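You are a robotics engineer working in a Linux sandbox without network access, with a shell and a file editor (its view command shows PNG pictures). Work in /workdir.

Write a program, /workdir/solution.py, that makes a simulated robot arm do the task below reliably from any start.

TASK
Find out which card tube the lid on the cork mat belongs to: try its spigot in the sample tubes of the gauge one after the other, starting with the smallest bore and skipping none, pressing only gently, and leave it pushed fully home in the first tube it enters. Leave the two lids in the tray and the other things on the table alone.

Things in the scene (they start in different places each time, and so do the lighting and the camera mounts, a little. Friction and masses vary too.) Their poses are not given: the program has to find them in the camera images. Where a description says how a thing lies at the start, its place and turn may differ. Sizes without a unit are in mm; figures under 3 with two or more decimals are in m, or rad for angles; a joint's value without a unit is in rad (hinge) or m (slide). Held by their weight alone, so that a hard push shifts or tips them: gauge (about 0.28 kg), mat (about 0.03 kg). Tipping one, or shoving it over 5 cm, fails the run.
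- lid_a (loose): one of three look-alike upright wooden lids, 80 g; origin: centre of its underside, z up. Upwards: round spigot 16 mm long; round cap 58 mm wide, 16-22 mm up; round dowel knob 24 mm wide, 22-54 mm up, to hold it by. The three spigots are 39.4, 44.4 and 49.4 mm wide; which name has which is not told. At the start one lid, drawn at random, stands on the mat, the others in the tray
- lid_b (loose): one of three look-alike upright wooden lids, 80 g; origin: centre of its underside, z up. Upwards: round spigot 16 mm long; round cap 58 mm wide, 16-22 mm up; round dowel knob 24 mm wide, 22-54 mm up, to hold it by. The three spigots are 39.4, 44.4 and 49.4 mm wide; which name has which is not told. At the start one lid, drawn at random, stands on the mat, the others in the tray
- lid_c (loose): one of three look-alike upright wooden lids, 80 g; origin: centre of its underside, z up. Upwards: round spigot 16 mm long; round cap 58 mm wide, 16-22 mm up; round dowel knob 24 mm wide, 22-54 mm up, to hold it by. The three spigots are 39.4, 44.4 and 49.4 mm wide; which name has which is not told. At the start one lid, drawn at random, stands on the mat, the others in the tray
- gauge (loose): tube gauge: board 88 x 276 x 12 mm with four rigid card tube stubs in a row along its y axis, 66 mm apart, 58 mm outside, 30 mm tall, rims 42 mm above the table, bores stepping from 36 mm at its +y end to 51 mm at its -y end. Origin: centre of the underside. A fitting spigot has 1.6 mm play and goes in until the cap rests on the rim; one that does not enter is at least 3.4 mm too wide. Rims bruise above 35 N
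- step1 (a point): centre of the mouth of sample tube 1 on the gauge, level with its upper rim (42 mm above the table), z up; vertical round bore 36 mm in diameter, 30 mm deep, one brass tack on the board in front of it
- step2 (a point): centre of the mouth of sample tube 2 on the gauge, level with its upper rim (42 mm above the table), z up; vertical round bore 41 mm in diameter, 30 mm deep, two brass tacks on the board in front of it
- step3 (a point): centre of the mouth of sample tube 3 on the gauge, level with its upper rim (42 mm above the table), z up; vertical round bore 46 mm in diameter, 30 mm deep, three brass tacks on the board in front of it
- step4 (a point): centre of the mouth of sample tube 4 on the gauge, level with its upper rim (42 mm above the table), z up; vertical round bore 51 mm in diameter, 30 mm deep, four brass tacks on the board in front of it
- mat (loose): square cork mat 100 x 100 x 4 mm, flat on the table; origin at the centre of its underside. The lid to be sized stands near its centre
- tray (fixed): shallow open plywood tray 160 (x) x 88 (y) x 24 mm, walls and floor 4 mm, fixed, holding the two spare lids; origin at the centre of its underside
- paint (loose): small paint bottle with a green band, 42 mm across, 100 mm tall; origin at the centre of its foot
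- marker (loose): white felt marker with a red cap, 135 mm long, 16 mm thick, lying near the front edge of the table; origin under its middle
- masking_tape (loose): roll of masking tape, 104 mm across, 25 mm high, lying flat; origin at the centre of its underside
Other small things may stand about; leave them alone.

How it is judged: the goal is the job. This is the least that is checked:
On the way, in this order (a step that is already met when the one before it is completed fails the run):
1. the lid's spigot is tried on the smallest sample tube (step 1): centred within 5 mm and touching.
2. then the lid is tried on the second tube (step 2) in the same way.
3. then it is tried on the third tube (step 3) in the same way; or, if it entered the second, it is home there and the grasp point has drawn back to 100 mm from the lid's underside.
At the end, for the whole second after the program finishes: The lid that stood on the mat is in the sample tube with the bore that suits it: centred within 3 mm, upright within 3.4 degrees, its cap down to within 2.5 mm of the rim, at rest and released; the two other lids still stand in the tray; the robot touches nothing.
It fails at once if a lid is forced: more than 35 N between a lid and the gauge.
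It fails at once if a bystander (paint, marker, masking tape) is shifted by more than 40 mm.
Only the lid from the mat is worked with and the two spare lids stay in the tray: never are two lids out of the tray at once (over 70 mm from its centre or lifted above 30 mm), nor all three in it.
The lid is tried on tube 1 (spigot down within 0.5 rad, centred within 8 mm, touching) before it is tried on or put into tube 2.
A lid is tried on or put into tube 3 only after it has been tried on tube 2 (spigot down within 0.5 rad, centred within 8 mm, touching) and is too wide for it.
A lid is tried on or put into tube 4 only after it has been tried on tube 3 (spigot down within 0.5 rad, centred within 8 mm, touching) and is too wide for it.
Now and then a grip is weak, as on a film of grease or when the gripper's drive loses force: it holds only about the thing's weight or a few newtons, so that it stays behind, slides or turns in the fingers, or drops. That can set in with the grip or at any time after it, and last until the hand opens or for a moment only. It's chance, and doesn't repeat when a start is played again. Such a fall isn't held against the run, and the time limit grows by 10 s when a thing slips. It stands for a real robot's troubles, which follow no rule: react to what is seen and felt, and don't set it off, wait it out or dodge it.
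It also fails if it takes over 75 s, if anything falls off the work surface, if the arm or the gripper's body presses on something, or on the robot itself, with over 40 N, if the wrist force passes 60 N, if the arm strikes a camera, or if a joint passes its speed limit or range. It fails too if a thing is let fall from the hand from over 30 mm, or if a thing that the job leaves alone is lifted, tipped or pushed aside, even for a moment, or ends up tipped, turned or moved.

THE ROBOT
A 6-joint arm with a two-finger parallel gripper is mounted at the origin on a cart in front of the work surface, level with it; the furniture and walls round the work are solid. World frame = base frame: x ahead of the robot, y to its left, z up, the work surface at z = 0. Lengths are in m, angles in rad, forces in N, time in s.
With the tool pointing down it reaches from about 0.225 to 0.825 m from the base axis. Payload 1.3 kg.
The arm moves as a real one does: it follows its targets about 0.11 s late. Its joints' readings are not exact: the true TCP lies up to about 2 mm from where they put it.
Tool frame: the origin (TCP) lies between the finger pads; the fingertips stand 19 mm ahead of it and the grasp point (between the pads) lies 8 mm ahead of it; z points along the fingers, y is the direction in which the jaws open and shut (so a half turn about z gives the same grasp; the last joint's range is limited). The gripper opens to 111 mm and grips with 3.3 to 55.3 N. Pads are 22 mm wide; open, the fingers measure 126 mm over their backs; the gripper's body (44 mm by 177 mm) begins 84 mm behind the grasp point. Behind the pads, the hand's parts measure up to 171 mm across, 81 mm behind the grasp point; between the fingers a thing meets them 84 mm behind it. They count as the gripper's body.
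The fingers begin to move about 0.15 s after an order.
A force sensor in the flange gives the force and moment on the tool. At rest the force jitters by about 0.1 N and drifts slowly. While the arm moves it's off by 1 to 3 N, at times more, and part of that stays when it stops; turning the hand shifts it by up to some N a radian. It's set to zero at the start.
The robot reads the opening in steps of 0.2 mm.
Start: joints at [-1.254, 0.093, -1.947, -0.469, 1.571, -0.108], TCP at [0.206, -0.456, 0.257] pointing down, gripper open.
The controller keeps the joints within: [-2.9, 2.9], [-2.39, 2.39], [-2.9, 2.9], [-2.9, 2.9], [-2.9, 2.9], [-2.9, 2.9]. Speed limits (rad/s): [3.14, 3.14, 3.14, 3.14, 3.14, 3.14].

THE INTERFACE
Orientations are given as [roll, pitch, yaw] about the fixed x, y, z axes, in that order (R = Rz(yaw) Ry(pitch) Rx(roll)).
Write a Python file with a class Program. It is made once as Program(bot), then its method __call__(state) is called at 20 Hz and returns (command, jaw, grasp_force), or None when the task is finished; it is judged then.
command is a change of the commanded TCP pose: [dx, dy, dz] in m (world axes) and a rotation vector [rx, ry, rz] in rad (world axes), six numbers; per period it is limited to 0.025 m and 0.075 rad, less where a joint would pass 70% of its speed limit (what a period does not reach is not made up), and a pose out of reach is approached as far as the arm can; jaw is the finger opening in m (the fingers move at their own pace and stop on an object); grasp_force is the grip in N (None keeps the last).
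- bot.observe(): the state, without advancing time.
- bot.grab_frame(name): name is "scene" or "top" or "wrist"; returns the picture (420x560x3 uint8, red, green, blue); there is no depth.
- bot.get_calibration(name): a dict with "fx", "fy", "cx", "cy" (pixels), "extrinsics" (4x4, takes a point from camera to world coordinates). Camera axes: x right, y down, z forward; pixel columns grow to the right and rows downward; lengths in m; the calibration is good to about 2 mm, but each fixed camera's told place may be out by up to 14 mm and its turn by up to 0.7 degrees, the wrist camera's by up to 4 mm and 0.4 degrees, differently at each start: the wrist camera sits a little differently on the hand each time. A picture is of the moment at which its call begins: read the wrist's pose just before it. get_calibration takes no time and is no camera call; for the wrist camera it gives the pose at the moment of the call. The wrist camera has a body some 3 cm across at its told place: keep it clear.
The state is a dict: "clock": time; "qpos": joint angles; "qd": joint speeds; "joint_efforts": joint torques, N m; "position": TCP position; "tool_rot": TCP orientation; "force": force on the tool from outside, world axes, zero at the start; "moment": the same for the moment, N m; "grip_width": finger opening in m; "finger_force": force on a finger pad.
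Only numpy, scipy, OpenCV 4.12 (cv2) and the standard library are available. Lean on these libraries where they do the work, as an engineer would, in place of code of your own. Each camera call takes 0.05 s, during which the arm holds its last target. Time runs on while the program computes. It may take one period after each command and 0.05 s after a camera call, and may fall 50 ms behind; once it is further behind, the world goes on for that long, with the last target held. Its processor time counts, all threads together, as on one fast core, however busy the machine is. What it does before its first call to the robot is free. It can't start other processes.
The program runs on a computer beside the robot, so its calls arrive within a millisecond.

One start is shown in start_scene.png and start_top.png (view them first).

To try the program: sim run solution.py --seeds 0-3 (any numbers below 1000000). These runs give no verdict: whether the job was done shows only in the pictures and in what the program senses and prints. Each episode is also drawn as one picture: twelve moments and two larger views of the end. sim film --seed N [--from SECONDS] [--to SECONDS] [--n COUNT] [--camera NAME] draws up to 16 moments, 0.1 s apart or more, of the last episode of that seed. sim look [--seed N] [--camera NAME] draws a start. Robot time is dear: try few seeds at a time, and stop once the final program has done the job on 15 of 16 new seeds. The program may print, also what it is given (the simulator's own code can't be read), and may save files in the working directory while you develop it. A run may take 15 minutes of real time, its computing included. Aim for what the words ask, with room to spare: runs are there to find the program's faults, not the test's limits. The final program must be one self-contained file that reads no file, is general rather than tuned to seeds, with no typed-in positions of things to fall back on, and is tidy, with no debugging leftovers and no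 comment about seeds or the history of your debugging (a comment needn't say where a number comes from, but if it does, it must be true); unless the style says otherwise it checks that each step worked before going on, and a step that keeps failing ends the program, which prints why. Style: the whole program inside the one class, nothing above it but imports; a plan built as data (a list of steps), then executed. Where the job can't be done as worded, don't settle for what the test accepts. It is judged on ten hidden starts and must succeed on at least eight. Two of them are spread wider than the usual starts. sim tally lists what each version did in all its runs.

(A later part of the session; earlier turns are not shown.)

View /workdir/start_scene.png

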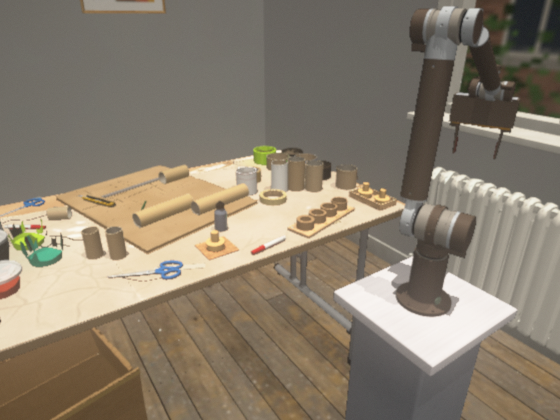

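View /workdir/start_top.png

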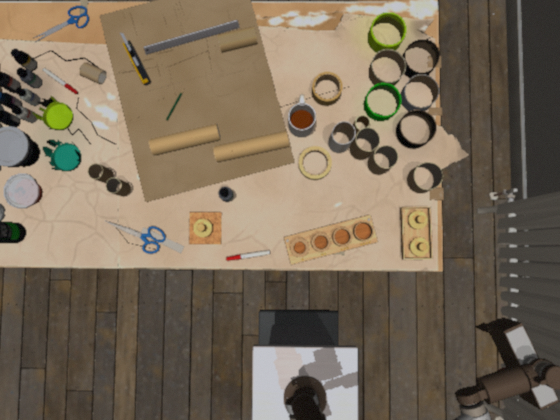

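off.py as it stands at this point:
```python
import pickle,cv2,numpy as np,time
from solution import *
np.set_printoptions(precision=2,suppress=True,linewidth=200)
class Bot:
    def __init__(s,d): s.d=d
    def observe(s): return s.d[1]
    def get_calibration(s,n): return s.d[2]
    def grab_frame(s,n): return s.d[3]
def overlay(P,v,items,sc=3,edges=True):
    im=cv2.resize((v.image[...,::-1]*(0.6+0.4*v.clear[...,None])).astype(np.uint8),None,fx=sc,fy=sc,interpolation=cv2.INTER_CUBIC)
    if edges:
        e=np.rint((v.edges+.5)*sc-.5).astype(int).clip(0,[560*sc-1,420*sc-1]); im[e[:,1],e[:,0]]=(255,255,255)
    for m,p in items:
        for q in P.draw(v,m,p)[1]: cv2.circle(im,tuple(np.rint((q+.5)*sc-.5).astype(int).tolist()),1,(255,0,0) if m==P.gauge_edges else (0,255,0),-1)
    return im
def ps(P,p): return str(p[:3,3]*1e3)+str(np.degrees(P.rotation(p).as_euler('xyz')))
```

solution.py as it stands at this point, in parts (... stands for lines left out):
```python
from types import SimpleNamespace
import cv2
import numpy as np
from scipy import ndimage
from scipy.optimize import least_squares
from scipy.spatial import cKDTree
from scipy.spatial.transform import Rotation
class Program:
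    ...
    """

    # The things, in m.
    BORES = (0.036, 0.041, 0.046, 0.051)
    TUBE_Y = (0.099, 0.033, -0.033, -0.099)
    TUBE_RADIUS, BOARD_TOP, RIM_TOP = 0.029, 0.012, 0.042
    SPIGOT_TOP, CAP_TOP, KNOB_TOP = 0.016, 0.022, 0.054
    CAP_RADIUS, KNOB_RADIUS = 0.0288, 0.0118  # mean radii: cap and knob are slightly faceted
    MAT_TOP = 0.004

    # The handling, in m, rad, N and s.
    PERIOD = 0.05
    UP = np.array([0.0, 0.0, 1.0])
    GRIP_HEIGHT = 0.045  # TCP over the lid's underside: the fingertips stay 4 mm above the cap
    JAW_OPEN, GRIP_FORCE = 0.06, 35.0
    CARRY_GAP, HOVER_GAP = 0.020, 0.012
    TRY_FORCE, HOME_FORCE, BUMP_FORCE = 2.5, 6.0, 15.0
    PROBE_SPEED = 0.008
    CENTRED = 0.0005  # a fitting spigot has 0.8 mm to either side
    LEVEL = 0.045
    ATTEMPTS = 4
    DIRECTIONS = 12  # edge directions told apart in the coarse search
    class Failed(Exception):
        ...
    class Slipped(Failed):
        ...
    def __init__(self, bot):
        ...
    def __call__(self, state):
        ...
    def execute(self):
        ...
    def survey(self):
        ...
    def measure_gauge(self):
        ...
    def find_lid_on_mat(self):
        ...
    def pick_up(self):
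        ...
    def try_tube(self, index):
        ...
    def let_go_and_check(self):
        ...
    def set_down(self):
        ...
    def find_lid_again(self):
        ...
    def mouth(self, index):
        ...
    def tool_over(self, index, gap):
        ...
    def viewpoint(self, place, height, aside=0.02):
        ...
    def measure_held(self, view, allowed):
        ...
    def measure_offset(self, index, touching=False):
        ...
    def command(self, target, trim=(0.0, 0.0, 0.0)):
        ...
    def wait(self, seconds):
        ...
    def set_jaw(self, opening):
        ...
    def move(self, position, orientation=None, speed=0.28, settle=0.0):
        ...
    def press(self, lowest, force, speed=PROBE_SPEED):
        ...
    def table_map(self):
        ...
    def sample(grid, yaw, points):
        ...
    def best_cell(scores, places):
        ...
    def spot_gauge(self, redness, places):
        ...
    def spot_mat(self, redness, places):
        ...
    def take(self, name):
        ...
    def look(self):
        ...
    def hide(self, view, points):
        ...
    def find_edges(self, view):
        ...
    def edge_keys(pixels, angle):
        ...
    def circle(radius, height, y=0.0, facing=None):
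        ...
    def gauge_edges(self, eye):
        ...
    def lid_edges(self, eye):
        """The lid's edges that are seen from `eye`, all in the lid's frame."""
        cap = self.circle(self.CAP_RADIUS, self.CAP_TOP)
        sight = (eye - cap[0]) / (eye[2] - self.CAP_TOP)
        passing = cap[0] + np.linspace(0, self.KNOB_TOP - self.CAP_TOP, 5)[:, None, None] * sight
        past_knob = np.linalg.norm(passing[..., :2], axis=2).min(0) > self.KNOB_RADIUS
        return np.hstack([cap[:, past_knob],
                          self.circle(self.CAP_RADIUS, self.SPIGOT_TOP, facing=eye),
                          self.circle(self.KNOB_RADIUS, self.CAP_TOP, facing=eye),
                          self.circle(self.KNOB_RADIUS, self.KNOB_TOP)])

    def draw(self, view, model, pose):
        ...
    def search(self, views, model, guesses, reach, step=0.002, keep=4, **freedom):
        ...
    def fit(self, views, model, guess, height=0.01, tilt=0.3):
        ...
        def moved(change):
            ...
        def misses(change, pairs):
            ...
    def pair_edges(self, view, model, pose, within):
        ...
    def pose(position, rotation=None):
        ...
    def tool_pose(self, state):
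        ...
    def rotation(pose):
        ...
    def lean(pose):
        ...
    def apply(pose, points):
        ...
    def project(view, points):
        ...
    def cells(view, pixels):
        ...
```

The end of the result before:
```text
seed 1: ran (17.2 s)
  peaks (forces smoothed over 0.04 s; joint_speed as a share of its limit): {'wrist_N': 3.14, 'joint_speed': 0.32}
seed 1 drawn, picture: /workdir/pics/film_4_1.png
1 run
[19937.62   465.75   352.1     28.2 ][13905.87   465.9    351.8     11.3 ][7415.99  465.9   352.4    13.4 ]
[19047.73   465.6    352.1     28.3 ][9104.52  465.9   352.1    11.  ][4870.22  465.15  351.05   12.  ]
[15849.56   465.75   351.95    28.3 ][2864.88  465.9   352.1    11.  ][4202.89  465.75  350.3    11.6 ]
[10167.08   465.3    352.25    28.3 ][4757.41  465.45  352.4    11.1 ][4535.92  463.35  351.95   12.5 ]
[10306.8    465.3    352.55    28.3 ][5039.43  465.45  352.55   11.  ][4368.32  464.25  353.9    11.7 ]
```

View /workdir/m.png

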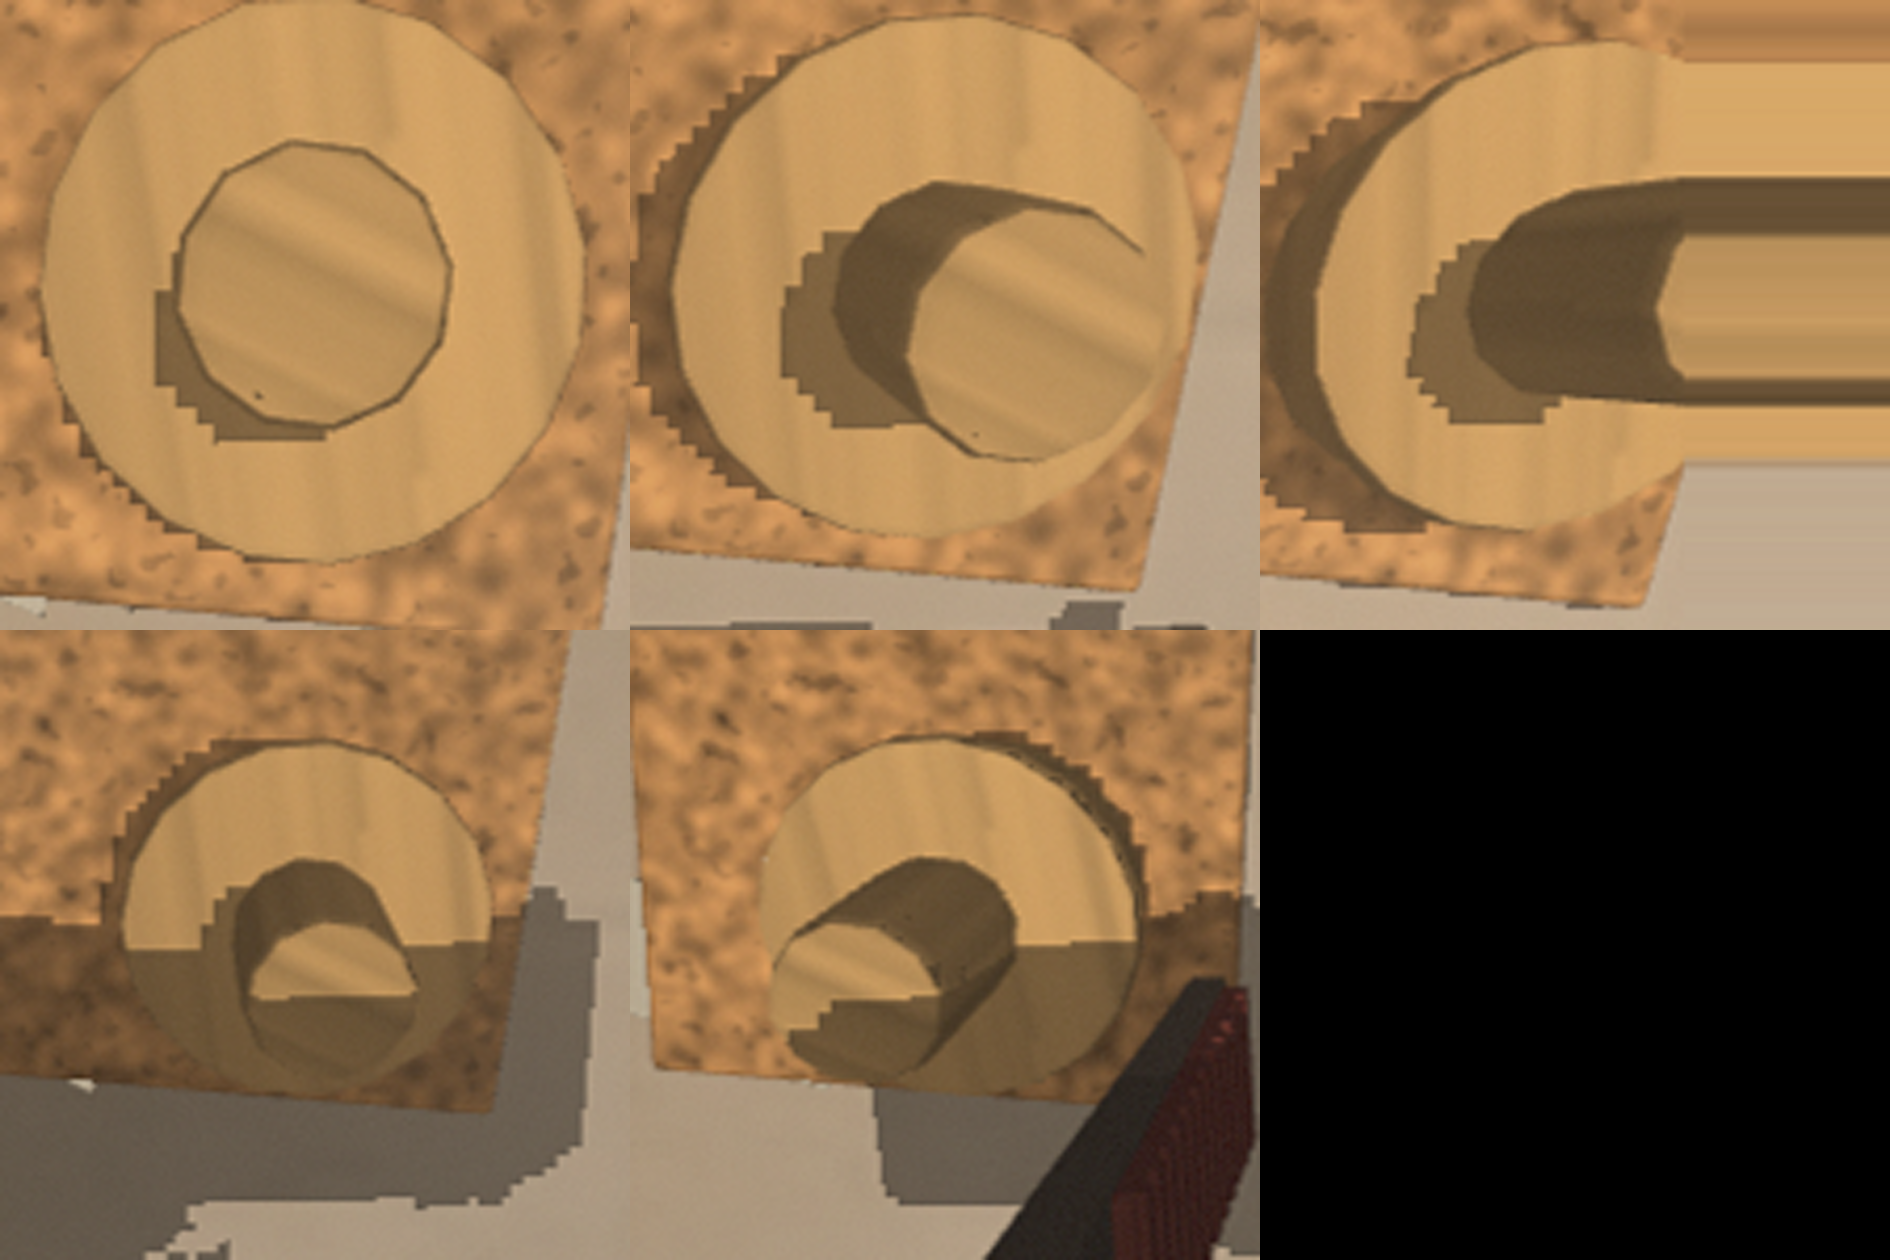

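```bash
cd /workdir; cat > t3.py <<'E'
from off import *
C=pickle.load(open('d/c.pkl','rb'));B,L=pickle.load(open('d/b.pkl','rb')); o=[]
for d,c in zip(C[1:],[(465.6,352.1),(465.75,351.95),(465.35,352.3),(465.35,352.55)]):
    P=Program(Bot(d)); v=P.look(); c=np.array(c)/1e3; e=v.camera[:2,3]-c; a0=np.arctan2(e[1],e[0]); print('tan',np.linalg.norm(e)/(v.camera[2,3]-.026)); row=[]
    for h,r0 in ((.026,.0283),(.020,.0283),(.026,.011),(.058,.011)):
        a,r=np.meshgrid(a0+np.linspace(-np.pi,np.pi,450),r0+np.arange(-100,101)*4e-5)
        px=P.project(v,np.dstack([c[0]+r*np.cos(a),c[1]+r*np.sin(a),h+0*a])).astype(np.float32)
        im=cv2.remap(d[3][...,::-1].copy(),px,None,cv2.INTER_CUBIC); im[::25,::6]=255; im[100,::2]=(0,255,0); im[:,0]=0; im[0]=0; row.append(im)
    o.append(np.hstack(row))
cv2.imwrite('m.png',np.vstack(o))
E
python3 t3.py
```

View /workdir/m.png

```text
tan 0.32042439070078454
tan 0.6893391221233909
tan 0.362213093234231
tan 0.5500230148223976
```

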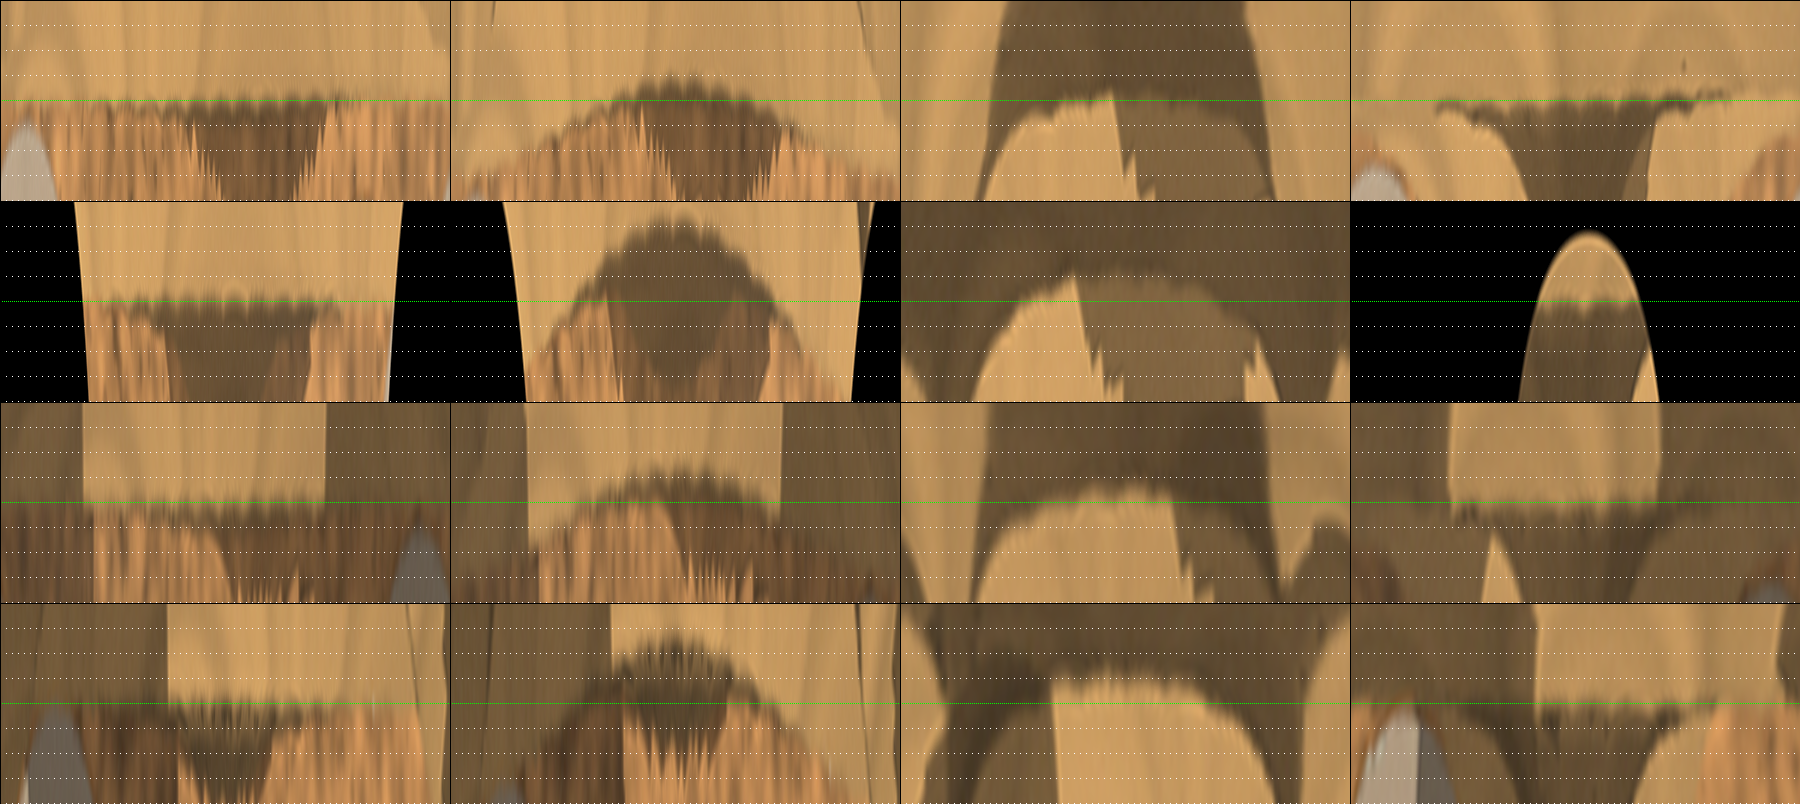

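```bash
cd /workdir; python3 - <<'E'
s=open('solution.py').read()
s=s.replace("""    CAP_RADIUS, KNOB_RADIUS = 0.0288, 0.0118  # mean radii: cap and knob are slightly faceted
    MAT_TOP = 0.004
""","""    CAP_RADIUS, KNOB_RADIUS = 0.029, 0.012
    MAT_TOP = 0.004
    # Radius and height at which the lid's bevelled edges show, measured in wrist pictures.
    CAP_EDGE, CAP_LOWER_EDGE = (0.0283, 0.022), (0.0286, 0.017)
    KNOB_EDGE, KNOB_LOWER_EDGE = (0.0111, 0.054), (0.0116, 0.0248)
""")
s=s.replace("cap = self.circle(self.CAP_RADIUS, self.CAP_TOP)","cap = self.circle(*self.CAP_EDGE)")
s=s.replace("self.circle(self.CAP_RADIUS, self.SPIGOT_TOP, facing","self.circle(*self.CAP_LOWER_EDGE, facing")
s=s.replace("self.circle(self.KNOB_RADIUS, self.CAP_TOP, facing","self.circle(*self.KNOB_LOWER_EDGE, facing")
s=s.replace("self.circle(self.KNOB_RADIUS, self.KNOB_TOP)","self.circle(*self.KNOB_EDGE)")
open('solution.py','w').write(s)
E
python3 t1.py | tail -10
cat > harness.txt <<'E'

import pickle as _pk
np.set_printoptions(precision=2,suppress=True,linewidth=200)
_Base=Program
def _ps(P,p): return str(p[:3,3]*1e3)+str(np.degrees(p[:2,2]))
class Program(_Base):
    def __init__(s,bot):
        super().__init__(bot); s.D=[]; s.L=[]; s.id='%06d'%(int(bot.get_calibration('top')['fx']*1e6)%1000000); print('id',s.id)
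    def __call__(s,st):
        s.L.append((st,s.target)); r=super().__call__(st)
        if r is None or len(s.L)%300==0: _pk.dump((s.D,s.L),open(f'd/r{s.id}.pkl','wb'))
        return r
    def take(s,n):
        st=s.bot.observe(); c=s.bot.get_calibration(n); v=super().take(n)
        s.D.append([n,st,c,v.image.astype(np.uint8),dict(gauge=s.gauge,lid=s.lid,held=s.held,camera_shift=s.camera_shift),None]); return v
    def search(s,views,model,*a,**k):
        r=super().search(views,model,*a,**k); s.sup=getattr(s,'sup',[])[-1:]+[round(float(r[1]),2)]
        if s.held is None: print('  %.1f'%s.state['clock'],model.__name__,_ps(s,r[0]),'%.2f'%r[1])
        return r
    def measure_offset(s,i,touching=False):
        o=super().measure_offset(i,touching); s.D[-1][5]=(i,touching)
        print('  %.1f'%s.state['clock'],'T' if touching else 'h',i+1,o*1e3,'held',_ps(s,s.held),'mouth',s.mouth(i)*1e3,'err',(s.state['position']-s.target[:3,3])[:2]*1e3,s.sup); return o
E
cat solution.py harness.txt > dev.py; sim run dev.py --seeds 23-25
```

```text
[464.51 352.24   3.23][0.24 0.6  0.  ] 0.7978417930897262
[465.59 352.36   4.74][-0.13  0.02 -0.  ] 0.7708963762226038
[465.09 352.18   3.71][-0.14  0.17 -0.  ] 0.7990235877579105
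[465.14 352.12   3.81][-0.15  0.28 -0.  ] 0.7620546984832655
[464.87 352.17   3.36][-0.2   0.22 -0.  ] 0.794982240907984
[465.45 352.27   4.11][0.02 0.24 0.  ] 0.7750525548692156
[ 0.55 -2.29 45.73][179.92  -0.46   0.  ] [1.66 2.49 8.43] [ 0.53 -2.26 45.72][179.87  -0.51   0.  ] [478.21  99.19  -0.38][-0.13  0.22 15.6 ]
[ 0.52 -2.41 45.52][-179.87   -0.64   -0.  ] [2.49 3.07 0.  ] [ 0.05 -2.28 46.44][-179.85   -0.73   -0.  ] [478.15  99.06  -0.55][-0.13  0.23 15.56]
[ 0.64 -2.29 45.56][179.87  -0.45   0.  ] [1.26 1.63 7.23] [ 0.63 -2.28 45.46][179.82  -0.52   0.  ] [478.23  99.9    0.22][ 0.03  0.22 15.53]
[ 0.45 -2.43 45.54][-179.9    -0.67   -0.  ] [2.68 2.56 0.  ] [ 0.44 -2.43 45.41][-179.91   -0.77   -0.  ] [478.23  99.87   0.22][ 0.03  0.28 15.5 ]
seed 23: ran (36.1 s, 0.55 s of it while the program computed)
  peaks (forces smoothed over 0.04 s; joint_speed as a share of its limit): {'wrist_N': 13.65, 'joint_speed': 0.29}
  printed:
    id 345004
      3.1 gauge_edges [571.61 -16.23   2.94][0.33 0.09] 0.87
      4.7 lid_edges [458.83 245.04   4.05][ 0.04 -0.01] 0.78
      9.9 h 1 [ 2.88  0.25 14.27] held [-0.12  0.97 45.23][ 0.53 -0.24] mouth [594.12  79.64  41.19] err [ 1.91 -0.24] [0.74, 0.83]
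      11.9 T 1 [ 0.97 -0.11  0.  ] held [-0.59  1.1  46.22][ 0.56 -0.28] mouth [594.2   79.59  41.08] err [1.29 0.05] [0.73, 0.83]
      13.4 h 1 [ 0.27  1.22 13.18] held [-0.18  1.02 45.36][ 0.52 -0.  ] mouth [594.08  79.58  40.77] err [-0.27  1.25] [0.73, 0.82]
      15.5 T 1 [ 0.76 -1.23  0.  ] held [-0.52  1.24 46.3 ][ 0.44 -0.1 ] mouth [594.24  79.7   41.03] err [ 1.12 -0.97] [0.72, 0.83]
      17.0 h 1 [ 0.4   0.72 13.2 ] held [-0.05  0.89 45.35][ 0.42 -0.12] mouth [594.11  79.59  40.92] err [-0.24  0.4 ] [0.76, 0.83]
      19.1 T 1 [ 0.47 -0.95  0.  ] held [-0.77  0.96 46.43][0.68 0.1 ] mouth [594.19  79.65  40.9 ] err [ 1.09 -0.98] [0.72, 0.84]
      20.6 h 1 [ 0.47  0.05 13.62] held [-0.1   0.88 45.14][ 0.59 -0.31] mouth [594.05  79.6   40.71] err [-0.3   0.11] [0.78, 0.82]
      22.6 T 1 [0.12 0.17 0.  ] held [-0.95  1.15 46.43][ 0.95 -0.11] mouth [594.17  79.59  40.88] err [0.94 0.22] [0.72, 0.83]
    23.2 s: the lid is too wide for tube 1
      24.1 h 2 [ 0.83 -1.91 12.9 ] held [ 0.12  0.58 45.24][0.31 0.17] mouth [579.48  16.02  42.07] err [ 0.24 -1.63] [0.78, 0.82]
      28.4 T 2 [  1.18  -0.26 -15.97] held [ 0.03  0.49 45.06][0.45 0.36] mouth [579.74  16.07  42.21] err [ 1.28 -0.31] [0.63, 0.8]
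    29.2 s: the lid enters tube 2
      31.0 lid_edges [579.5   21.12  26.11][-0.39 -0.29] 0.29
    31.0 s: 'let go and check the lid' failed: the lid is not seen to be home
      32.2 lid_edges [579.35  20.97  25.81][-0.21  0.14] 0.25
    32.2 s: 'let go and check the lid' failed: the lid is not seen to be home
      33.5 lid_edges [579.36  20.71  19.57][0.18 0.63] 0.29
    33.5 s: 'let go and check the lid' failed: the lid is not seen to be home
      34.8 lid_edges [579.35  21.29  24.93][-0.27  0.18] 0.27
    34.8 s: 'let go and check the lid' failed: the lid is not seen to be home
    Giving up: 'let go and check the lid' failed 4 times.
seed 24: stopped at 75.00 s: out of time (75.0 s, 0.6 s of it while the program computed)
  peaks (forces smoothed over 0.04 s; joint_speed as a share of its limit): {'wrist_N': 6.18, 'joint_speed': 0.31}
  printed:
    id 345004
      2.8 gauge_edges [490.26 -78.6   -1.69][ 0.36 -0.3 ] 0.85
      4.8 lid_edges [461.86 317.81   3.61][ 0.   -0.02] 0.80
      10.7 h 1 [ 1.26 -0.06 14.95] held [-0.18 -2.85 44.98][0.35 0.1 ] mouth [489.33  19.17  41.13] err [ 0.27 -1.06] [0.78, 0.82]
      12.8 T 1 [1.07 0.65 0.  ] held [-0.61 -2.85 45.96][0.32 0.28] mouth [489.32  19.03  41.  ] err [1.25 0.57] [0.78, 0.84]
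      14.3 h 1 [ 0.33  0.74 13.56] held [-0.05 -2.82 44.53][ 0.36 -0.04] mouth [489.32  19.15  41.07] err [-0.23  0.9 ] [0.77, 0.82]
      16.4 T 1 [ 0.81 -0.88  0.  ] held [-0.51 -2.74 45.79][0.29 0.03] mouth [489.36  19.09  41.18] err [ 1.08 -0.81] [0.79, 0.83]
      17.9 h 1 [ 0.17  0.12 13.9 ] held [-0.01 -2.77 44.23][ 0.42 -0.07] mouth [489.29  19.18  41.07] err [-0.39  0.19] [0.77, 0.82]
      19.9 T 1 [0.55 0.   0.  ] held [-0.7  -2.62 46.05][ 0.4  -0.04] mouth [489.32  19.    40.89] err [1.05 0.03] [0.76, 0.85]
      21.4 h 1 [ 0.33 -0.74 14.05] held [-0.04 -2.68 44.26][ 0.45 -0.31] mouth [489.27  19.11  40.92] err [-0.36 -0.7 ] [0.76, 0.82]
      23.4 T 1 [0.65 0.83 0.  ] held [-0.65 -2.87 46.17][0.25 0.26] mouth [489.29  18.98  40.78] err [1.07 0.57] [0.79, 0.85]
      24.9 h 1 [ 0.25 -0.25 13.88] held [-0.07 -2.77 44.39][ 0.41 -0.11] mouth [489.28  19.14  40.92] err [-0.34  0.01] [0.76, 0.82]
      27.1 T 1 [1.1  0.51 0.  ] held [-0.64 -2.85 45.94][0.38 0.26] mouth [489.33  19.04  41.  ] err [1.45 0.4 ] [0.79, 0.84]
    27.6 s: 'try tube 1' failed: the lid neither enters nor can be shown to be too wide
      28.6 h 1 [ 0.42  0.48 13.16] held [-0.17 -2.78 44.87][ 0.37 -0.03] mouth [489.29  19.12  40.99] err [-0.1   0.62] [0.76, 0.82]
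      30.6 T 1 [ 0.83 -0.58  0.  ] held [-0.67 -2.67 45.87][0.47 0.03] mouth [489.35  19.05  41.09] err [ 1.16 -0.48] [0.75, 0.84]
      32.1 h 1 [ 0.3   0.41 14.08] held [-0.02 -2.77 44.2 ][ 0.46 -0.13] mouth [489.28  19.1   40.89] err [-0.39  0.37] [0.76, 0.82]
      34.1 T 1 [ 0.7  -0.98  0.  ] held [-0.57 -2.72 45.83][0.33 0.07] mouth [489.35  19.07  41.12] err [ 1.1  -0.88] [0.79, 0.84]
      35.6 h 1 [ 0.21 -0.11 13.88] held [-0.02 -2.74 44.35][ 0.37 -0.15] mouth [489.29  19.13  40.96] err [-0.38 -0.07] [0.77, 0.81]
      37.7 T 1 [ 0.68 -0.    0.  ] held [-0.61 -2.77 46.06][0.28 0.2 ] mouth [489.29  19.02  40.88] err [ 1.06 -0.04] [0.75, 0.85]
      39.2 h 1 [ 0.2   0.13 13.83] held [-0.   -2.78 44.26][ 0.42 -0.06] mouth [489.29  19.18  41.1 ] err [-0.4   0.27] [0.77, 0.82]
      41.3 T 1 [ 0.95 -0.23  0.  ] held [-0.74 -2.62 45.95][ 0.5  -0.06] mouth [489.33  19.01  40.99] err [ 1.44 -0.18] [0.77, 0.84]
      42.8 h 1 [ 0.58 -0.65 13.26] held [-0.08 -2.78 44.79][ 0.33 -0.04] mouth [489.28  19.14  40.96] err [-0.13 -0.68] [0.77, 0.82]
      44.9 T 1 [0.83 0.6  0.  ] held [-0.63 -2.76 46.07][0.29 0.17] mouth [489.29  19.01  40.89] err [1.16 0.55] [0.78, 0.85]
    45.5 s: 'try tube 1' failed: the lid neither enters nor can be shown to be too wide
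      46.4 h 1 [ 0.22  0.6  14.09] held [-0.06 -2.74 44.22][ 0.49 -0.17] mouth [489.28  19.1   40.89] err [-0.35  0.71] [0.76, 0.81]
      48.4 T 1 [ 0.62 -0.5   0.  ] held [-0.73 -2.58 46.11][ 0.39 -0.12] mouth [489.3   19.02  40.86] err [ 1.08 -0.36] [0.78, 0.85]
      49.9 h 1 [ 0.33 -0.5  13.96] held [-0.04 -2.7  44.29][ 0.46 -0.35] mouth [489.29  19.15  40.95] err [-0.34 -0.49] [0.76, 0.82]
      52.0 T 1 [ 0.64 -0.09  0.  ] held [-0.65 -2.55 45.88][ 0.44 -0.19] mouth [489.34  19.06  41.07] err [1.08 0.01] [0.76, 0.84]
      53.5 h 1 [ 0.32 -0.89 14.07] held [-0.01 -2.65 44.13][ 0.48 -0.39] mouth [489.3   19.13  41.01] err [-0.34 -0.92] [0.76, 0.82]
      55.5 T 1 [0.73 0.84 0.  ] held [-0.54 -2.89 46.07][0.19 0.28] mouth [489.31  19.    40.87] err [1.05 0.54] [0.78, 0.85]
      57.0 h 1 [ 0.13 -0.37 13.83] held [-0.04 -2.75 44.33][ 0.42 -0.12] mouth [489.3   19.12  41.02] err [-0.37 -0.11] [0.74, 0.81]
      59.0 T 1 [0.69 0.67 0.  ] held [-0.57 -2.83 46.08][0.22 0.24] mouth [489.3   18.98  40.85] err [1.01 0.52] [0.76, 0.85]
      60.5 h 1 [ 0.2   0.12 13.87] held [-0.03 -2.76 44.31][ 0.37 -0.08] mouth [489.3   19.15  41.02] err [-0.34  0.31] [0.75, 0.83]
      62.6 T 1 [ 0.72 -0.03  0.  ] held [-0.58 -2.76 45.92][0.31 0.17] mouth [489.33  19.04  41.03] err [ 1.08 -0.02] [0.76, 0.84]
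    63.2 s: 'try tube 1' failed: the lid neither enters nor can be shown to be too wide
      64.1 h 1 [ 0.14  0.49 13.96] held [-0.06 -2.72 44.08][ 0.58 -0.21] mouth [489.32  19.15  41.13] err [-0.37  0.64] [0.76, 0.82]
      66.2 T 1 [ 1.08 -0.95  0.  ] held [-0.64 -2.68 45.66][ 0.5  -0.03] mouth [489.39  19.12  41.3 ] err [ 1.44 -0.88] [0.77, 0.84]
      67.7 h 1 [ 0.43 -0.44 13.13] held [-0.12 -2.79 44.85][ 0.34 -0.04] mouth [489.31  19.16  41.05] err [-0.18 -0.5 ] [0.77, 0.82]
      69.8 T 1 [0.83 0.08 0.  ] held [-0.62 -2.7  45.89][0.4  0.06] mouth [489.34  19.03  41.06] err [1.14 0.1 ] [0.78, 0.84]
      71.2 h 1 [ 0.26 -0.32 13.95] held [-0.06 -2.7  44.33][ 0.44 -0.25] mouth [489.3   19.12  40.96] err [-0.32 -0.25] [0.76, 0.82]
      73.3 T 1 [0.76 0.71 0.  ] held [-0.57 -2.85 46.07][0.2  0.28] mouth [489.3   19.    40.89] err [1.04 0.5 ] [0.79, 0.85]
      74.8 h 1 [ 0.15  0.63 14.03] held [-0.02 -2.77 44.16][ 0.46 -0.15] mouth [489.29  19.15  41.03] err [-0.4   0.85] [0.76, 0.82]
seed 25: stopped at 75.00 s: out of time (75.0 s, 0.54 s of it while the program computed)
  peaks (forces smoothed over 0.04 s; joint_speed as a share of its limit): {'wrist_N': 6.05, 'joint_speed': 0.34}
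  printed:
    id 345004
      3.0 gauge_edges [456.96  38.45  -0.14][ 0.11 -0.3 ] 0.85
      4.9 lid_edges [461.56 396.28   4.01][0.   0.01] 0.88
      10.4 h 1 [ 1.1   0.35 15.76] held [-0.49 -1.97 44.66][ 0.53 -0.39] mouth [464.16 135.82  41.05] err [ 0.35 -0.48] [0.73, 0.82]
      12.6 T 1 [0.81 0.44 0.  ] held [-1.22 -1.63 45.85][ 0.78 -0.68] mouth [464.14 135.7   40.93] err [1.27 0.66] [0.73, 0.85]
      14.1 h 1 [ 0.25  1.03 13.7 ] held [-0.56 -1.77 44.3 ][ 0.84 -0.82] mouth [464.1  135.76  40.86] err [-0.46  1.03] [0.74, 0.82]
      16.2 T 1 [ 1.29 -0.66  0.  ] held [-1.33 -1.55 45.99][ 0.84 -0.79] mouth [464.1  135.68  40.8 ] err [ 1.78 -0.57] [0.72, 0.85]
      17.7 h 1 [ 0.57  0.25 13.71] held [-0.59 -1.81 44.31][ 0.84 -0.76] mouth [464.1  135.77  40.83] err [-0.21  0.17] [0.73, 0.82]
      19.7 T 1 [ 0.81 -0.65  0.  ] held [-1.39 -1.54 46.  ][ 0.91 -0.87] mouth [464.11 135.72  40.81] err [ 1.41 -0.5 ] [0.72, 0.84]
      21.2 h 1 [ 0.62 -0.73 13.47] held [-0.69 -1.87 44.6 ][ 0.8  -0.64] mouth [464.12 135.85  40.99] err [-0.1  -0.85] [0.73, 0.82]
      23.3 T 1 [0.89 0.61 0.  ] held [-1.48 -1.51 46.23][ 0.89 -0.75] mouth [464.02 135.61  40.55] err [1.32 0.68] [0.72, 0.85]
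      24.8 h 1 [ 0.68 -0.13 13.6 ] held [-0.68 -1.82 44.44][ 0.88 -0.75] mouth [464.07 135.78  40.8 ] err [-0.12 -0.18] [0.72, 0.82]
      26.9 T 1 [0.56 0.41 0.  ] held [-1.37 -1.53 46.01][ 0.9  -0.83] mouth [464.1  135.7   40.78] err [1.07 0.59] [0.72, 0.85]
    27.5 s: 'try tube 1' failed: the lid neither enters nor can be shown to be too wide
      28.4 h 1 [ 0.28  0.66 13.8 ] held [-0.64 -1.8  44.48][ 0.81 -0.73] mouth [464.06 135.76  40.75] err [-0.5   0.55] [0.74, 0.82]
      30.4 T 1 [ 0.8 -0.7  0. ] held [-1.37 -1.54 46.1 ][ 0.83 -0.81] mouth [464.09 135.69  40.71] err [ 1.33 -0.56] [0.72, 0.85]
      31.9 h 1 [ 0.4   0.02 13.75] held [-0.63 -1.8  44.45][ 0.8  -0.77] mouth [464.1  135.82  40.86] err [-0.34 -0.01] [0.73, 0.82]
      34.0 T 1 [ 0.55 -0.01  0.  ] held [-1.44 -1.5  46.12][ 0.9  -0.85] mouth [464.08 135.65  40.68] err [1.12 0.07] [0.72, 0.85]
      35.5 h 1 [ 0.54 -0.23 13.88] held [-0.64 -1.83 44.42][ 0.85 -0.72] mouth [464.07 135.76  40.74] err [-0.27 -0.37] [0.73, 0.82]
      37.5 T 1 [0.52 0.46 0.  ] held [-1.34 -1.55 46.1 ][ 0.8  -0.75] mouth [464.08 135.68  40.72] err [1.01 0.62] [0.72, 0.85]
      39.0 h 1 [ 0.24  0.65 13.89] held [-0.58 -1.8  44.4 ][ 0.78 -0.77] mouth [464.08 135.76  40.76] err [-0.52  0.59] [0.73, 0.82]
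      41.1 T 1 [ 1.01 -0.31  0.  ] held [-1.44 -1.51 46.12][ 0.89 -0.82] mouth [464.08 135.64  40.68] err [ 1.6  -0.21] [0.73, 0.84]
      42.6 h 1 [ 0.56  0.44 13.68] held [-0.61 -1.78 44.3 ][ 0.88 -0.82] mouth [464.13 135.79  40.87] err [-0.25  0.42] [0.73, 0.81]
      44.7 T 1 [ 0.89 -0.61  0.  ] held [-1.33 -1.54 46.03][ 0.85 -0.83] mouth [464.12 135.7   40.77] err [ 1.39 -0.51] [0.72, 0.84]
    45.3 s: 'try tube 1' failed: the lid neither enters nor can be shown to be too wide
      46.2 h 1 [ 0.53 -0.43 13.73] held [-0.65 -1.84 44.5 ][ 0.82 -0.74] mouth [464.09 135.78  40.8 ] err [-0.2  -0.56] [0.72, 0.81]
      48.2 T 1 [0.48 0.65 0.  ] held [-1.32 -1.55 46.  ][ 0.85 -0.76] mouth [464.09 135.67  40.79] err [0.94 0.78] [0.71, 0.85]
      49.7 h 1 [ 0.22  0.82 13.88] held [-0.53 -1.83 44.36][ 0.74 -0.69] mouth [464.11 135.75  40.8 ] err [-0.55  0.72] [0.74, 0.81]
      51.8 T 1 [ 0.68 -0.36  0.  ] held [-1.29 -1.57 46.  ][ 0.8  -0.77] mouth [464.11 135.71  40.79] err [ 1.22 -0.19] [0.71, 0.85]
      53.3 h 1 [ 0.34  0.51 13.9 ] held [-0.54 -1.83 44.4 ][ 0.75 -0.69] mouth [464.06 135.77  40.73] err [-0.46  0.39] [0.73, 0.82]
      55.3 T 1 [ 0.72 -0.66  0.  ] held [-1.37 -1.57 46.16][ 0.8  -0.76] mouth [464.08 135.7   40.66] err [ 1.34 -0.53] [0.72, 0.85]
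      56.8 h 1 [ 0.51 -0.42 13.76] held [-0.69 -1.86 44.54][ 0.85 -0.67] mouth [464.08 135.78  40.74] err [-0.18 -0.54] [0.73, 0.82]
      58.9 T 1 [0.55 0.09 0.  ] held [-1.39 -1.52 46.05][ 0.9  -0.84] mouth [464.1  135.68  40.75] err [1.07 0.28] [0.72, 0.85]
      60.4 h 1 [ 0.51 -0.28 13.66] held [-0.68 -1.88 44.61][ 0.78 -0.64] mouth [464.08 135.77  40.79] err [-0.23 -0.46] [0.73, 0.82]
      62.4 T 1 [0.5  0.38 0.  ] held [-1.4  -1.53 46.1 ][ 0.86 -0.78] mouth [464.08 135.67  40.7 ] err [1.01 0.57] [0.72, 0.85]
    63.0 s: 'try tube 1' failed: the lid neither enters nor can be shown to be too wide
      63.9 h 1 [ 0.28  0.56 13.84] held [-0.66 -1.82 44.44][ 0.87 -0.74] mouth [464.06 135.77  40.77] err [-0.49  0.47] [0.73, 0.82]
      66.0 T 1 [ 0.78 -0.58  0.  ] held [-1.3  -1.56 45.95][ 0.82 -0.81] mouth [464.14 135.71  40.85] err [ 1.28 -0.42] [0.72, 0.85]
      67.5 h 1 [ 0.26  0.3  13.66] held [-0.64 -1.81 44.49][ 0.81 -0.73] mouth [464.12 135.79  40.9 ] err [-0.42  0.21] [0.73, 0.81]
      69.5 T 1 [ 0.8  -0.45  0.  ] held [-1.4  -1.57 46.11][ 0.85 -0.8 ] mouth [464.07 135.7   40.7 ] err [ 1.3  -0.38] [0.72, 0.85]
      71.0 h 1 [ 0.59 -0.61 13.61] held [-0.63 -1.88 44.52][ 0.81 -0.65] mouth [464.1  135.82  40.92] err [-0.17 -0.69] [0.73, 0.81]
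      73.1 T 1 [0.45 0.52 0.  ] held [-1.32 -1.53 46.02][ 0.83 -0.79] mouth [464.12 135.68  40.78] err [0.95 0.67] [0.73, 0.84]
      74.6 h 1 [ 0.4  -0.   13.88] held [-0.63 -1.82 44.48][ 0.76 -0.74] mouth [464.08 135.78  40.69] err [-0.34 -0.1 ] [0.73, 0.82]
seed 23 drawn, picture: /workdir/pics/film_7_23.png
seed 24 drawn, picture: /workdir/pics/film_7_24.png
seed 25 drawn, picture: /workdir/pics/film_7_25.png
3 run
```

View /workdir/pics/film_7_23.png

```bash
cd /workdir; sed -i "s/\['fx'\]\*1e6/['extrinsics'][0,3]*1e9/" harness.txt; cat > t4.py <<'E'
from off import *
D,L=pickle.load(open('d/r345004.pkl','rb'))
for s,t in L:
    if 12.2<s['clock']<20: print('%.2f'%s['clock'],'%.1f'%(t[2,3]*1e3),(s['position']-t[:3,3])*1e3,(s['qpos']-L[300][0]['qpos'])[[0,4,5]]*1e3,'%.1f'%s['force'][2]) if round(s['clock']*20)%2==0 else 0
A=pickle.load(open('d/a.pkl','rb'));B,_=pickle.load(open('d/b.pkl','rb'))
G=Program.pose([.479,.1,0],Rotation.from_euler('z',.27))
for k1,fs in ((-.06,1),(-.04,1),(-.02,1),(0,1),(.02,1),(.04,1),(0,.98),(0,1.02)):
    class Q(Program):
        @staticmethod
        def project(view,points):
            l=(points-view.camera[:3,3])@view.camera[:3,:3]; n=l[...,:2]/l[...,2:]
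            return n*(1+k1*(n*n).sum(-1,keepdims=True))*view.focal*fs+view.centre
    print(k1,fs)
    for d in [A[2],A[3],B[0],B[6],B[8]]:
        P=Q(Bot(d)); v=P.look(); g,s=P.search([v],P.gauge_edges,[G],.02,tilt=.01); print('   ',ps(P,g),'%.3f'%s)
E
python3 t4.py
```

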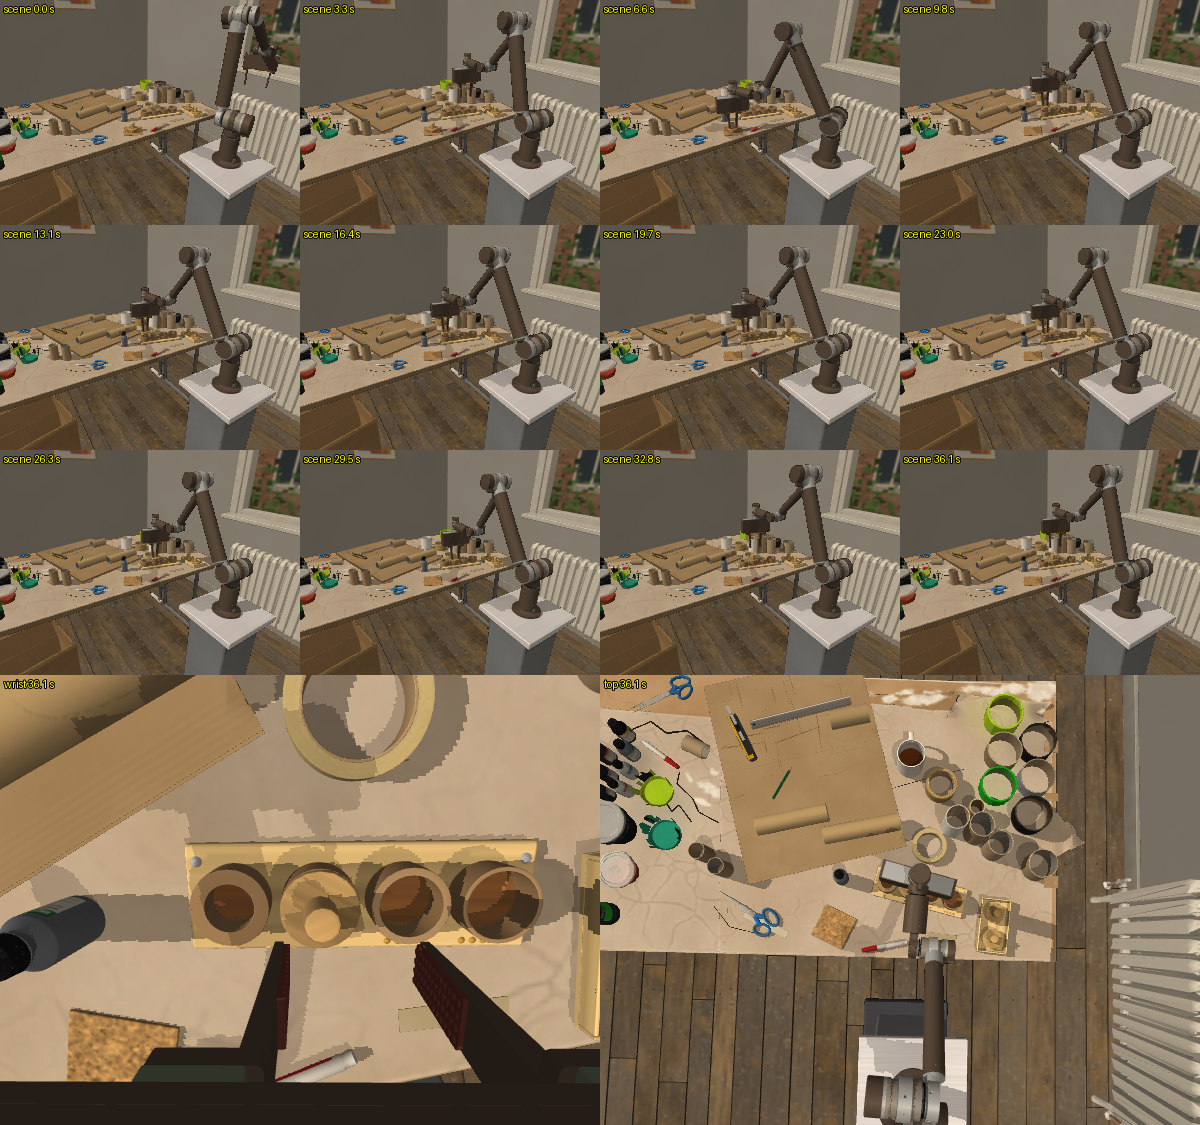

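```text
12.29 86.1 [-0.05  0.13  0.84] [ 1.54 -0.38  1.77] -0.7
12.39 85.3 [0.48 0.43 1.5 ] [ 2.23 -0.95  1.83] 1.4
12.49 84.9 [1.06 0.6  1.89] [ 2.66 -1.64  1.84] 3.9
12.59 84.9 [1.27 0.66 1.86] [ 2.88 -2.05  1.86] 5.3
12.69 85.3 [1.28 0.66 1.54] [ 2.99 -2.3   1.9 ] 5.9
12.79 87.5 [ 1.28  0.68 -0.7 ] [ 3.04 -2.34  1.89] 6.1
12.89 91.0 [ 1.05  0.64 -4.18] [ 2.82 -1.81  1.81] 5.5
12.99 94.7 [-2.04  0.28 -7.84] [2.23 0.41 1.86] 1.4
13.09 97.7 [-4.95 -0.13 -9.5 ] [2.38 0.5  1.84] -1.4
13.19 98.9 [-3.66  0.13 -5.96] [2.43 0.57 1.81] -0.4
13.29 98.9 [-2.25  0.35 -2.75] [2.4  0.52 1.83] -0.6
13.39 98.9 [-1.85  0.74 -1.56] [3.04 0.6  1.83] -0.9
13.49 98.9 [-1.36  0.91 -0.83] [3.23 0.64 1.82] -0.8
13.59 98.9 [-0.93  1.   -0.41] [3.28 0.62 1.84] -1.0
13.69 98.9 [-0.64  1.05 -0.17] [3.27 0.63 1.81] -0.8
13.79 98.9 [-0.52  1.08 -0.04] [3.29 0.62 1.8 ] -0.7
13.89 98.8 [-0.49  1.08  0.05] [3.27 0.65 1.83] -0.9
13.99 98.8 [-0.44  1.02  0.08] [3.28 0.27 2.1 ] -0.7
14.09 98.8 [-0.46  1.03  0.08] [3.31 0.25 2.08] -0.9
14.19 98.8 [0.3  1.04 0.12] [3.27 0.28 2.07] -0.9
14.29 98.8 [0.28 1.02 0.1 ] [3.28 0.22 2.07] -0.9
14.39 98.0 [0.27 0.98 0.88] [ 3.3  -0.01  2.09] -0.9
14.49 97.2 [0.58 1.04 1.91] [3.28 0.06 2.13] -0.9
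14.59 96.4 [1.46 1.21 3.41] [3.3  0.08 2.09] -0.8
14.69 95.6 [1.82 1.21 4.62] [ 3.26 -0.11  1.52] -0.2
14.79 94.8 [0.5  1.02 4.48] [3.26 0.05 0.81] -1.0
14.89 94.0 [-0.18  0.89  4.1 ] [ 3.29 -0.05  0.11] -0.4
14.99 93.2 [-1.05  0.64  2.81] [ 3.03  0.06 -0.49] -0.4
15.09 92.4 [-1.11 -0.01  1.99] [ 1.72  0.06 -0.99] -0.5
15.19 91.6 [-0.97 -0.48  1.44] [ 0.75 -0.04 -1.28] -0.3
15.29 90.8 [-0.73 -0.73  1.14] [ 0.15 -0.03 -1.36] -0.3
15.39 90.0 [-0.55 -0.76  0.99] [-0.02  0.06 -1.35] -0.3
15.49 89.2 [-0.38 -0.73  0.9 ] [-0.    0.02 -1.4 ] -0.5
15.59 88.4 [-0.24 -0.69  0.86] [ 0.02  0.04 -1.34] -0.4
15.69 87.6 [-0.11 -0.68  0.88] [-0.    0.04 -1.39] -0.5
15.79 86.8 [-0.03 -0.66  0.85] [ 0.01  0.03 -0.56] -0.4
15.89 86.0 [ 0.04 -0.66  0.88] [0. 0. 0.] 0.7
15.99 85.2 [ 0.79 -0.63  1.65] [ 0.02 -0.54  0.33] 1.5
16.09 84.8 [ 1.49 -0.59  2.01] [ 0.07 -1.03  0.48] 4.0
16.19 84.8 [ 1.78 -0.57  2.02] [ 0.1  -1.21  0.54] 5.4
16.29 85.1 [ 1.78 -0.59  1.68] [ 0.06 -1.2   0.57] 5.9
16.39 87.3 [ 1.8  -0.58 -0.54] [ 0.08 -1.21  0.57] 5.9
16.49 90.8 [ 1.54 -0.64 -4.04] [-0.13 -0.8   0.54] 5.0
16.59 94.6 [-1.56 -0.97 -7.7 ] [-0.22  0.36  0.53] 1.8
16.69 97.6 [-4.58 -1.59 -9.52] [-0.18 -0.28  0.54] -0.9
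16.79 98.8 [-3.57 -1.29 -6.17] [ 0.23 -0.61  0.56] -0.7
16.89 98.8 [-2.22 -0.64 -2.89] [ 0.96 -0.37  0.54] -0.7
16.99 98.8 [-1.74 -0.3  -1.65] [ 1.44 -0.34  0.58] -0.9
17.09 98.8 [-1.22 -0.11 -0.88] [ 1.6  -0.34  0.58] -1.2
17.19 98.8 [-0.78  0.07 -0.44] [ 1.68 -0.1   0.56] -0.9
17.29 98.8 [-0.47  0.12 -0.18] [ 1.68 -0.09  0.54] -1.0
17.39 98.8 [-0.35  0.16 -0.05] [ 1.72 -0.09  0.53] -0.7
17.49 98.8 [-0.3   0.18 -0.01] [ 1.75 -0.11  0.57] -1.0
17.59 98.8 [-0.22  0.19  0.06] [ 1.71 -0.06  0.57] -0.7
17.69 98.8 [-0.21  0.17  0.06] [ 1.69 -0.09  0.57] -0.9
17.79 98.8 [0.54 0.33 0.08] [1.71 0.15 0.55] -0.9
17.89 98.8 [0.73 0.36 0.59] [1.69 0.19 0.58] -0.6
17.99 98.0 [0.64 0.36 1.38] [1.72 0.23 0.55] -0.6
18.09 97.2 [0.74 0.38 2.26] [1.73 0.18 0.55] -0.5
18.19 96.4 [1.78 0.56 3.91] [1.71 0.24 0.57] -0.7
18.29 95.6 [1.51 0.51 4.59] [1.71 0.21 0.53] -0.8
18.39 94.8 [0.52 0.36 4.58] [1.72 0.33 0.56] -0.4
18.49 94.0 [-0.49  0.19  3.39] [1.69 0.41 0.55] -0.9
18.59 93.2 [-1.01  0.08  2.39] [1.66 0.35 0.56] -0.8
18.69 92.4 [-1.16  0.08  1.68] [1.7  0.4  0.22] -1.0
18.79 91.6 [-1.05  0.11  1.28] [ 1.71  0.42 -0.08] -0.7
18.89 90.8 [-0.89  0.14  1.05] [ 1.72  0.42 -0.36] -0.8
18.99 90.0 [-0.75  0.16  0.92] [ 1.72  0.38 -0.55] -0.7
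19.09 89.2 [-0.56  0.18  0.88] [ 1.7   0.36 -0.75] -0.2
19.19 88.4 [-0.43  0.21  0.86] [ 1.71  0.4  -0.93] -0.1
19.29 87.6 [-0.32  0.23  0.87] [ 1.71  0.41 -1.1 ] -0.1
19.39 86.8 [-0.19 -0.01  0.85] [ 1.16  0.38 -1.26] -0.3
19.49 86.0 [-0.01 -0.41  0.86] [ 0.39  0.16 -1.31] 1.4
19.59 85.2 [ 0.76 -0.45  1.62] [ 0.12 -0.06 -1.32] 2.1
19.69 85.2 [ 1.32 -0.5   1.61] [-0.05 -0.36 -1.35] 3.3
19.89 86.4 [ 1.44 -0.48  0.37] [ 0.03 -0.51 -1.36] 4.3
19.99 89.4 [ 1.45 -0.5  -2.59] [-0.1  -0.33 -1.41] 4.8
-0.06 1
    [478.43  99.88   2.42][-0.62  0.39 15.64] 0.862
    [478.67  99.95   2.44][-0.01  0.42 15.48] 0.745
    [478.82 100.04   2.62][-0.18  0.06 15.55] 0.804
    [479.59  99.13   4.39][-1.06  0.05 15.69] 0.564
    [478.6   99.7    2.39][-0.24  0.6  15.54] 0.603
-0.04 1
    [478.25  99.98   1.71][-0.45  0.37 15.61] 0.888
    [478.51  99.9    1.86][-0.13  0.45 15.52] 0.767
    [478.75  99.92   2.26][-0.5   0.06 15.6 ] 0.855
    [479.28  99.1    3.13][-0.9   0.02 15.69] 0.643
    [478.81  99.61   2.38][-0.54  0.38 15.61] 0.709
-0.02 1
    [478.   100.11   0.82][-0.15  0.36 15.54] 0.900
    [478.42  99.85   1.36][-0.31  0.45 15.6 ] 0.849
    [478.43 100.03   1.1 ][-0.2   0.17 15.54] 0.889
    [478.75  99.13   1.41][-0.52  0.13 15.65] 0.686
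    [478.56  99.71   1.41][-0.34  0.33 15.59] 0.750
0 1
    [477.74 100.26  -0.07][ 0.19  0.34 15.46] 0.904
    [478.15 100.01   0.1 ][ 0.13  0.29 15.5 ] 0.866
    [478.1  100.18  -0.13][ 0.19  0.26 15.46] 0.884
    [478.18  99.1   -0.44][-0.16  0.22 15.58] 0.711
    [478.25  99.88   0.22][ 0.02  0.25 15.51] 0.755
0.02 1
    [477.51 100.42  -0.91][ 0.52  0.3  15.38] 0.899
    [477.83 100.17  -1.03][ 0.56  0.21 15.39] 0.831
    [477.76 100.35  -1.26][ 0.59  0.35 15.37] 0.851
    [477.68  99.14  -2.1 ][ 0.19  0.28 15.49] 0.706
    [477.91 100.04  -0.84][ 0.3   0.25 15.45] 0.736
0.04 1
    [477.31 100.55  -1.7 ][ 0.8   0.26 15.31] 0.886
    [477.79  99.95  -1.06][-0.01  0.35 15.52] 0.757
    [477.74 100.31  -1.73][ 0.45  0.23 15.39] 0.789
    [477.23  99.29  -3.58][ 0.6   0.32 15.4 ] 0.675
    [477.57 100.18  -1.88][ 0.56  0.26 15.38] 0.701
0 0.98
    [479.31 100.33   6.06][ 0.23  0.28 15.44] 0.905
    [479.19 100.06   4.38][ 0.19  0.29 15.48] 0.862
    [479.33 100.24   4.77][ 0.25  0.26 15.44] 0.877
    [479.2   98.99   3.35][-0.25  0.25 15.61] 0.709
    [479.24  99.92   4.1 ][ 0.13  0.26 15.48] 0.757
0 1.02
    [476.18 100.2   -6.17][ 0.14  0.39 15.47] 0.902
    [477.09  99.92  -4.06][-0.    0.35 15.52] 0.862
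    [476.82 100.13  -5.03][ 0.14  0.34 15.47] 0.888
    [477.25  99.32  -4.06][-0.07  0.18 15.58] 0.710
    [477.2   99.82  -3.66][-0.06  0.29 15.52] 0.754
```

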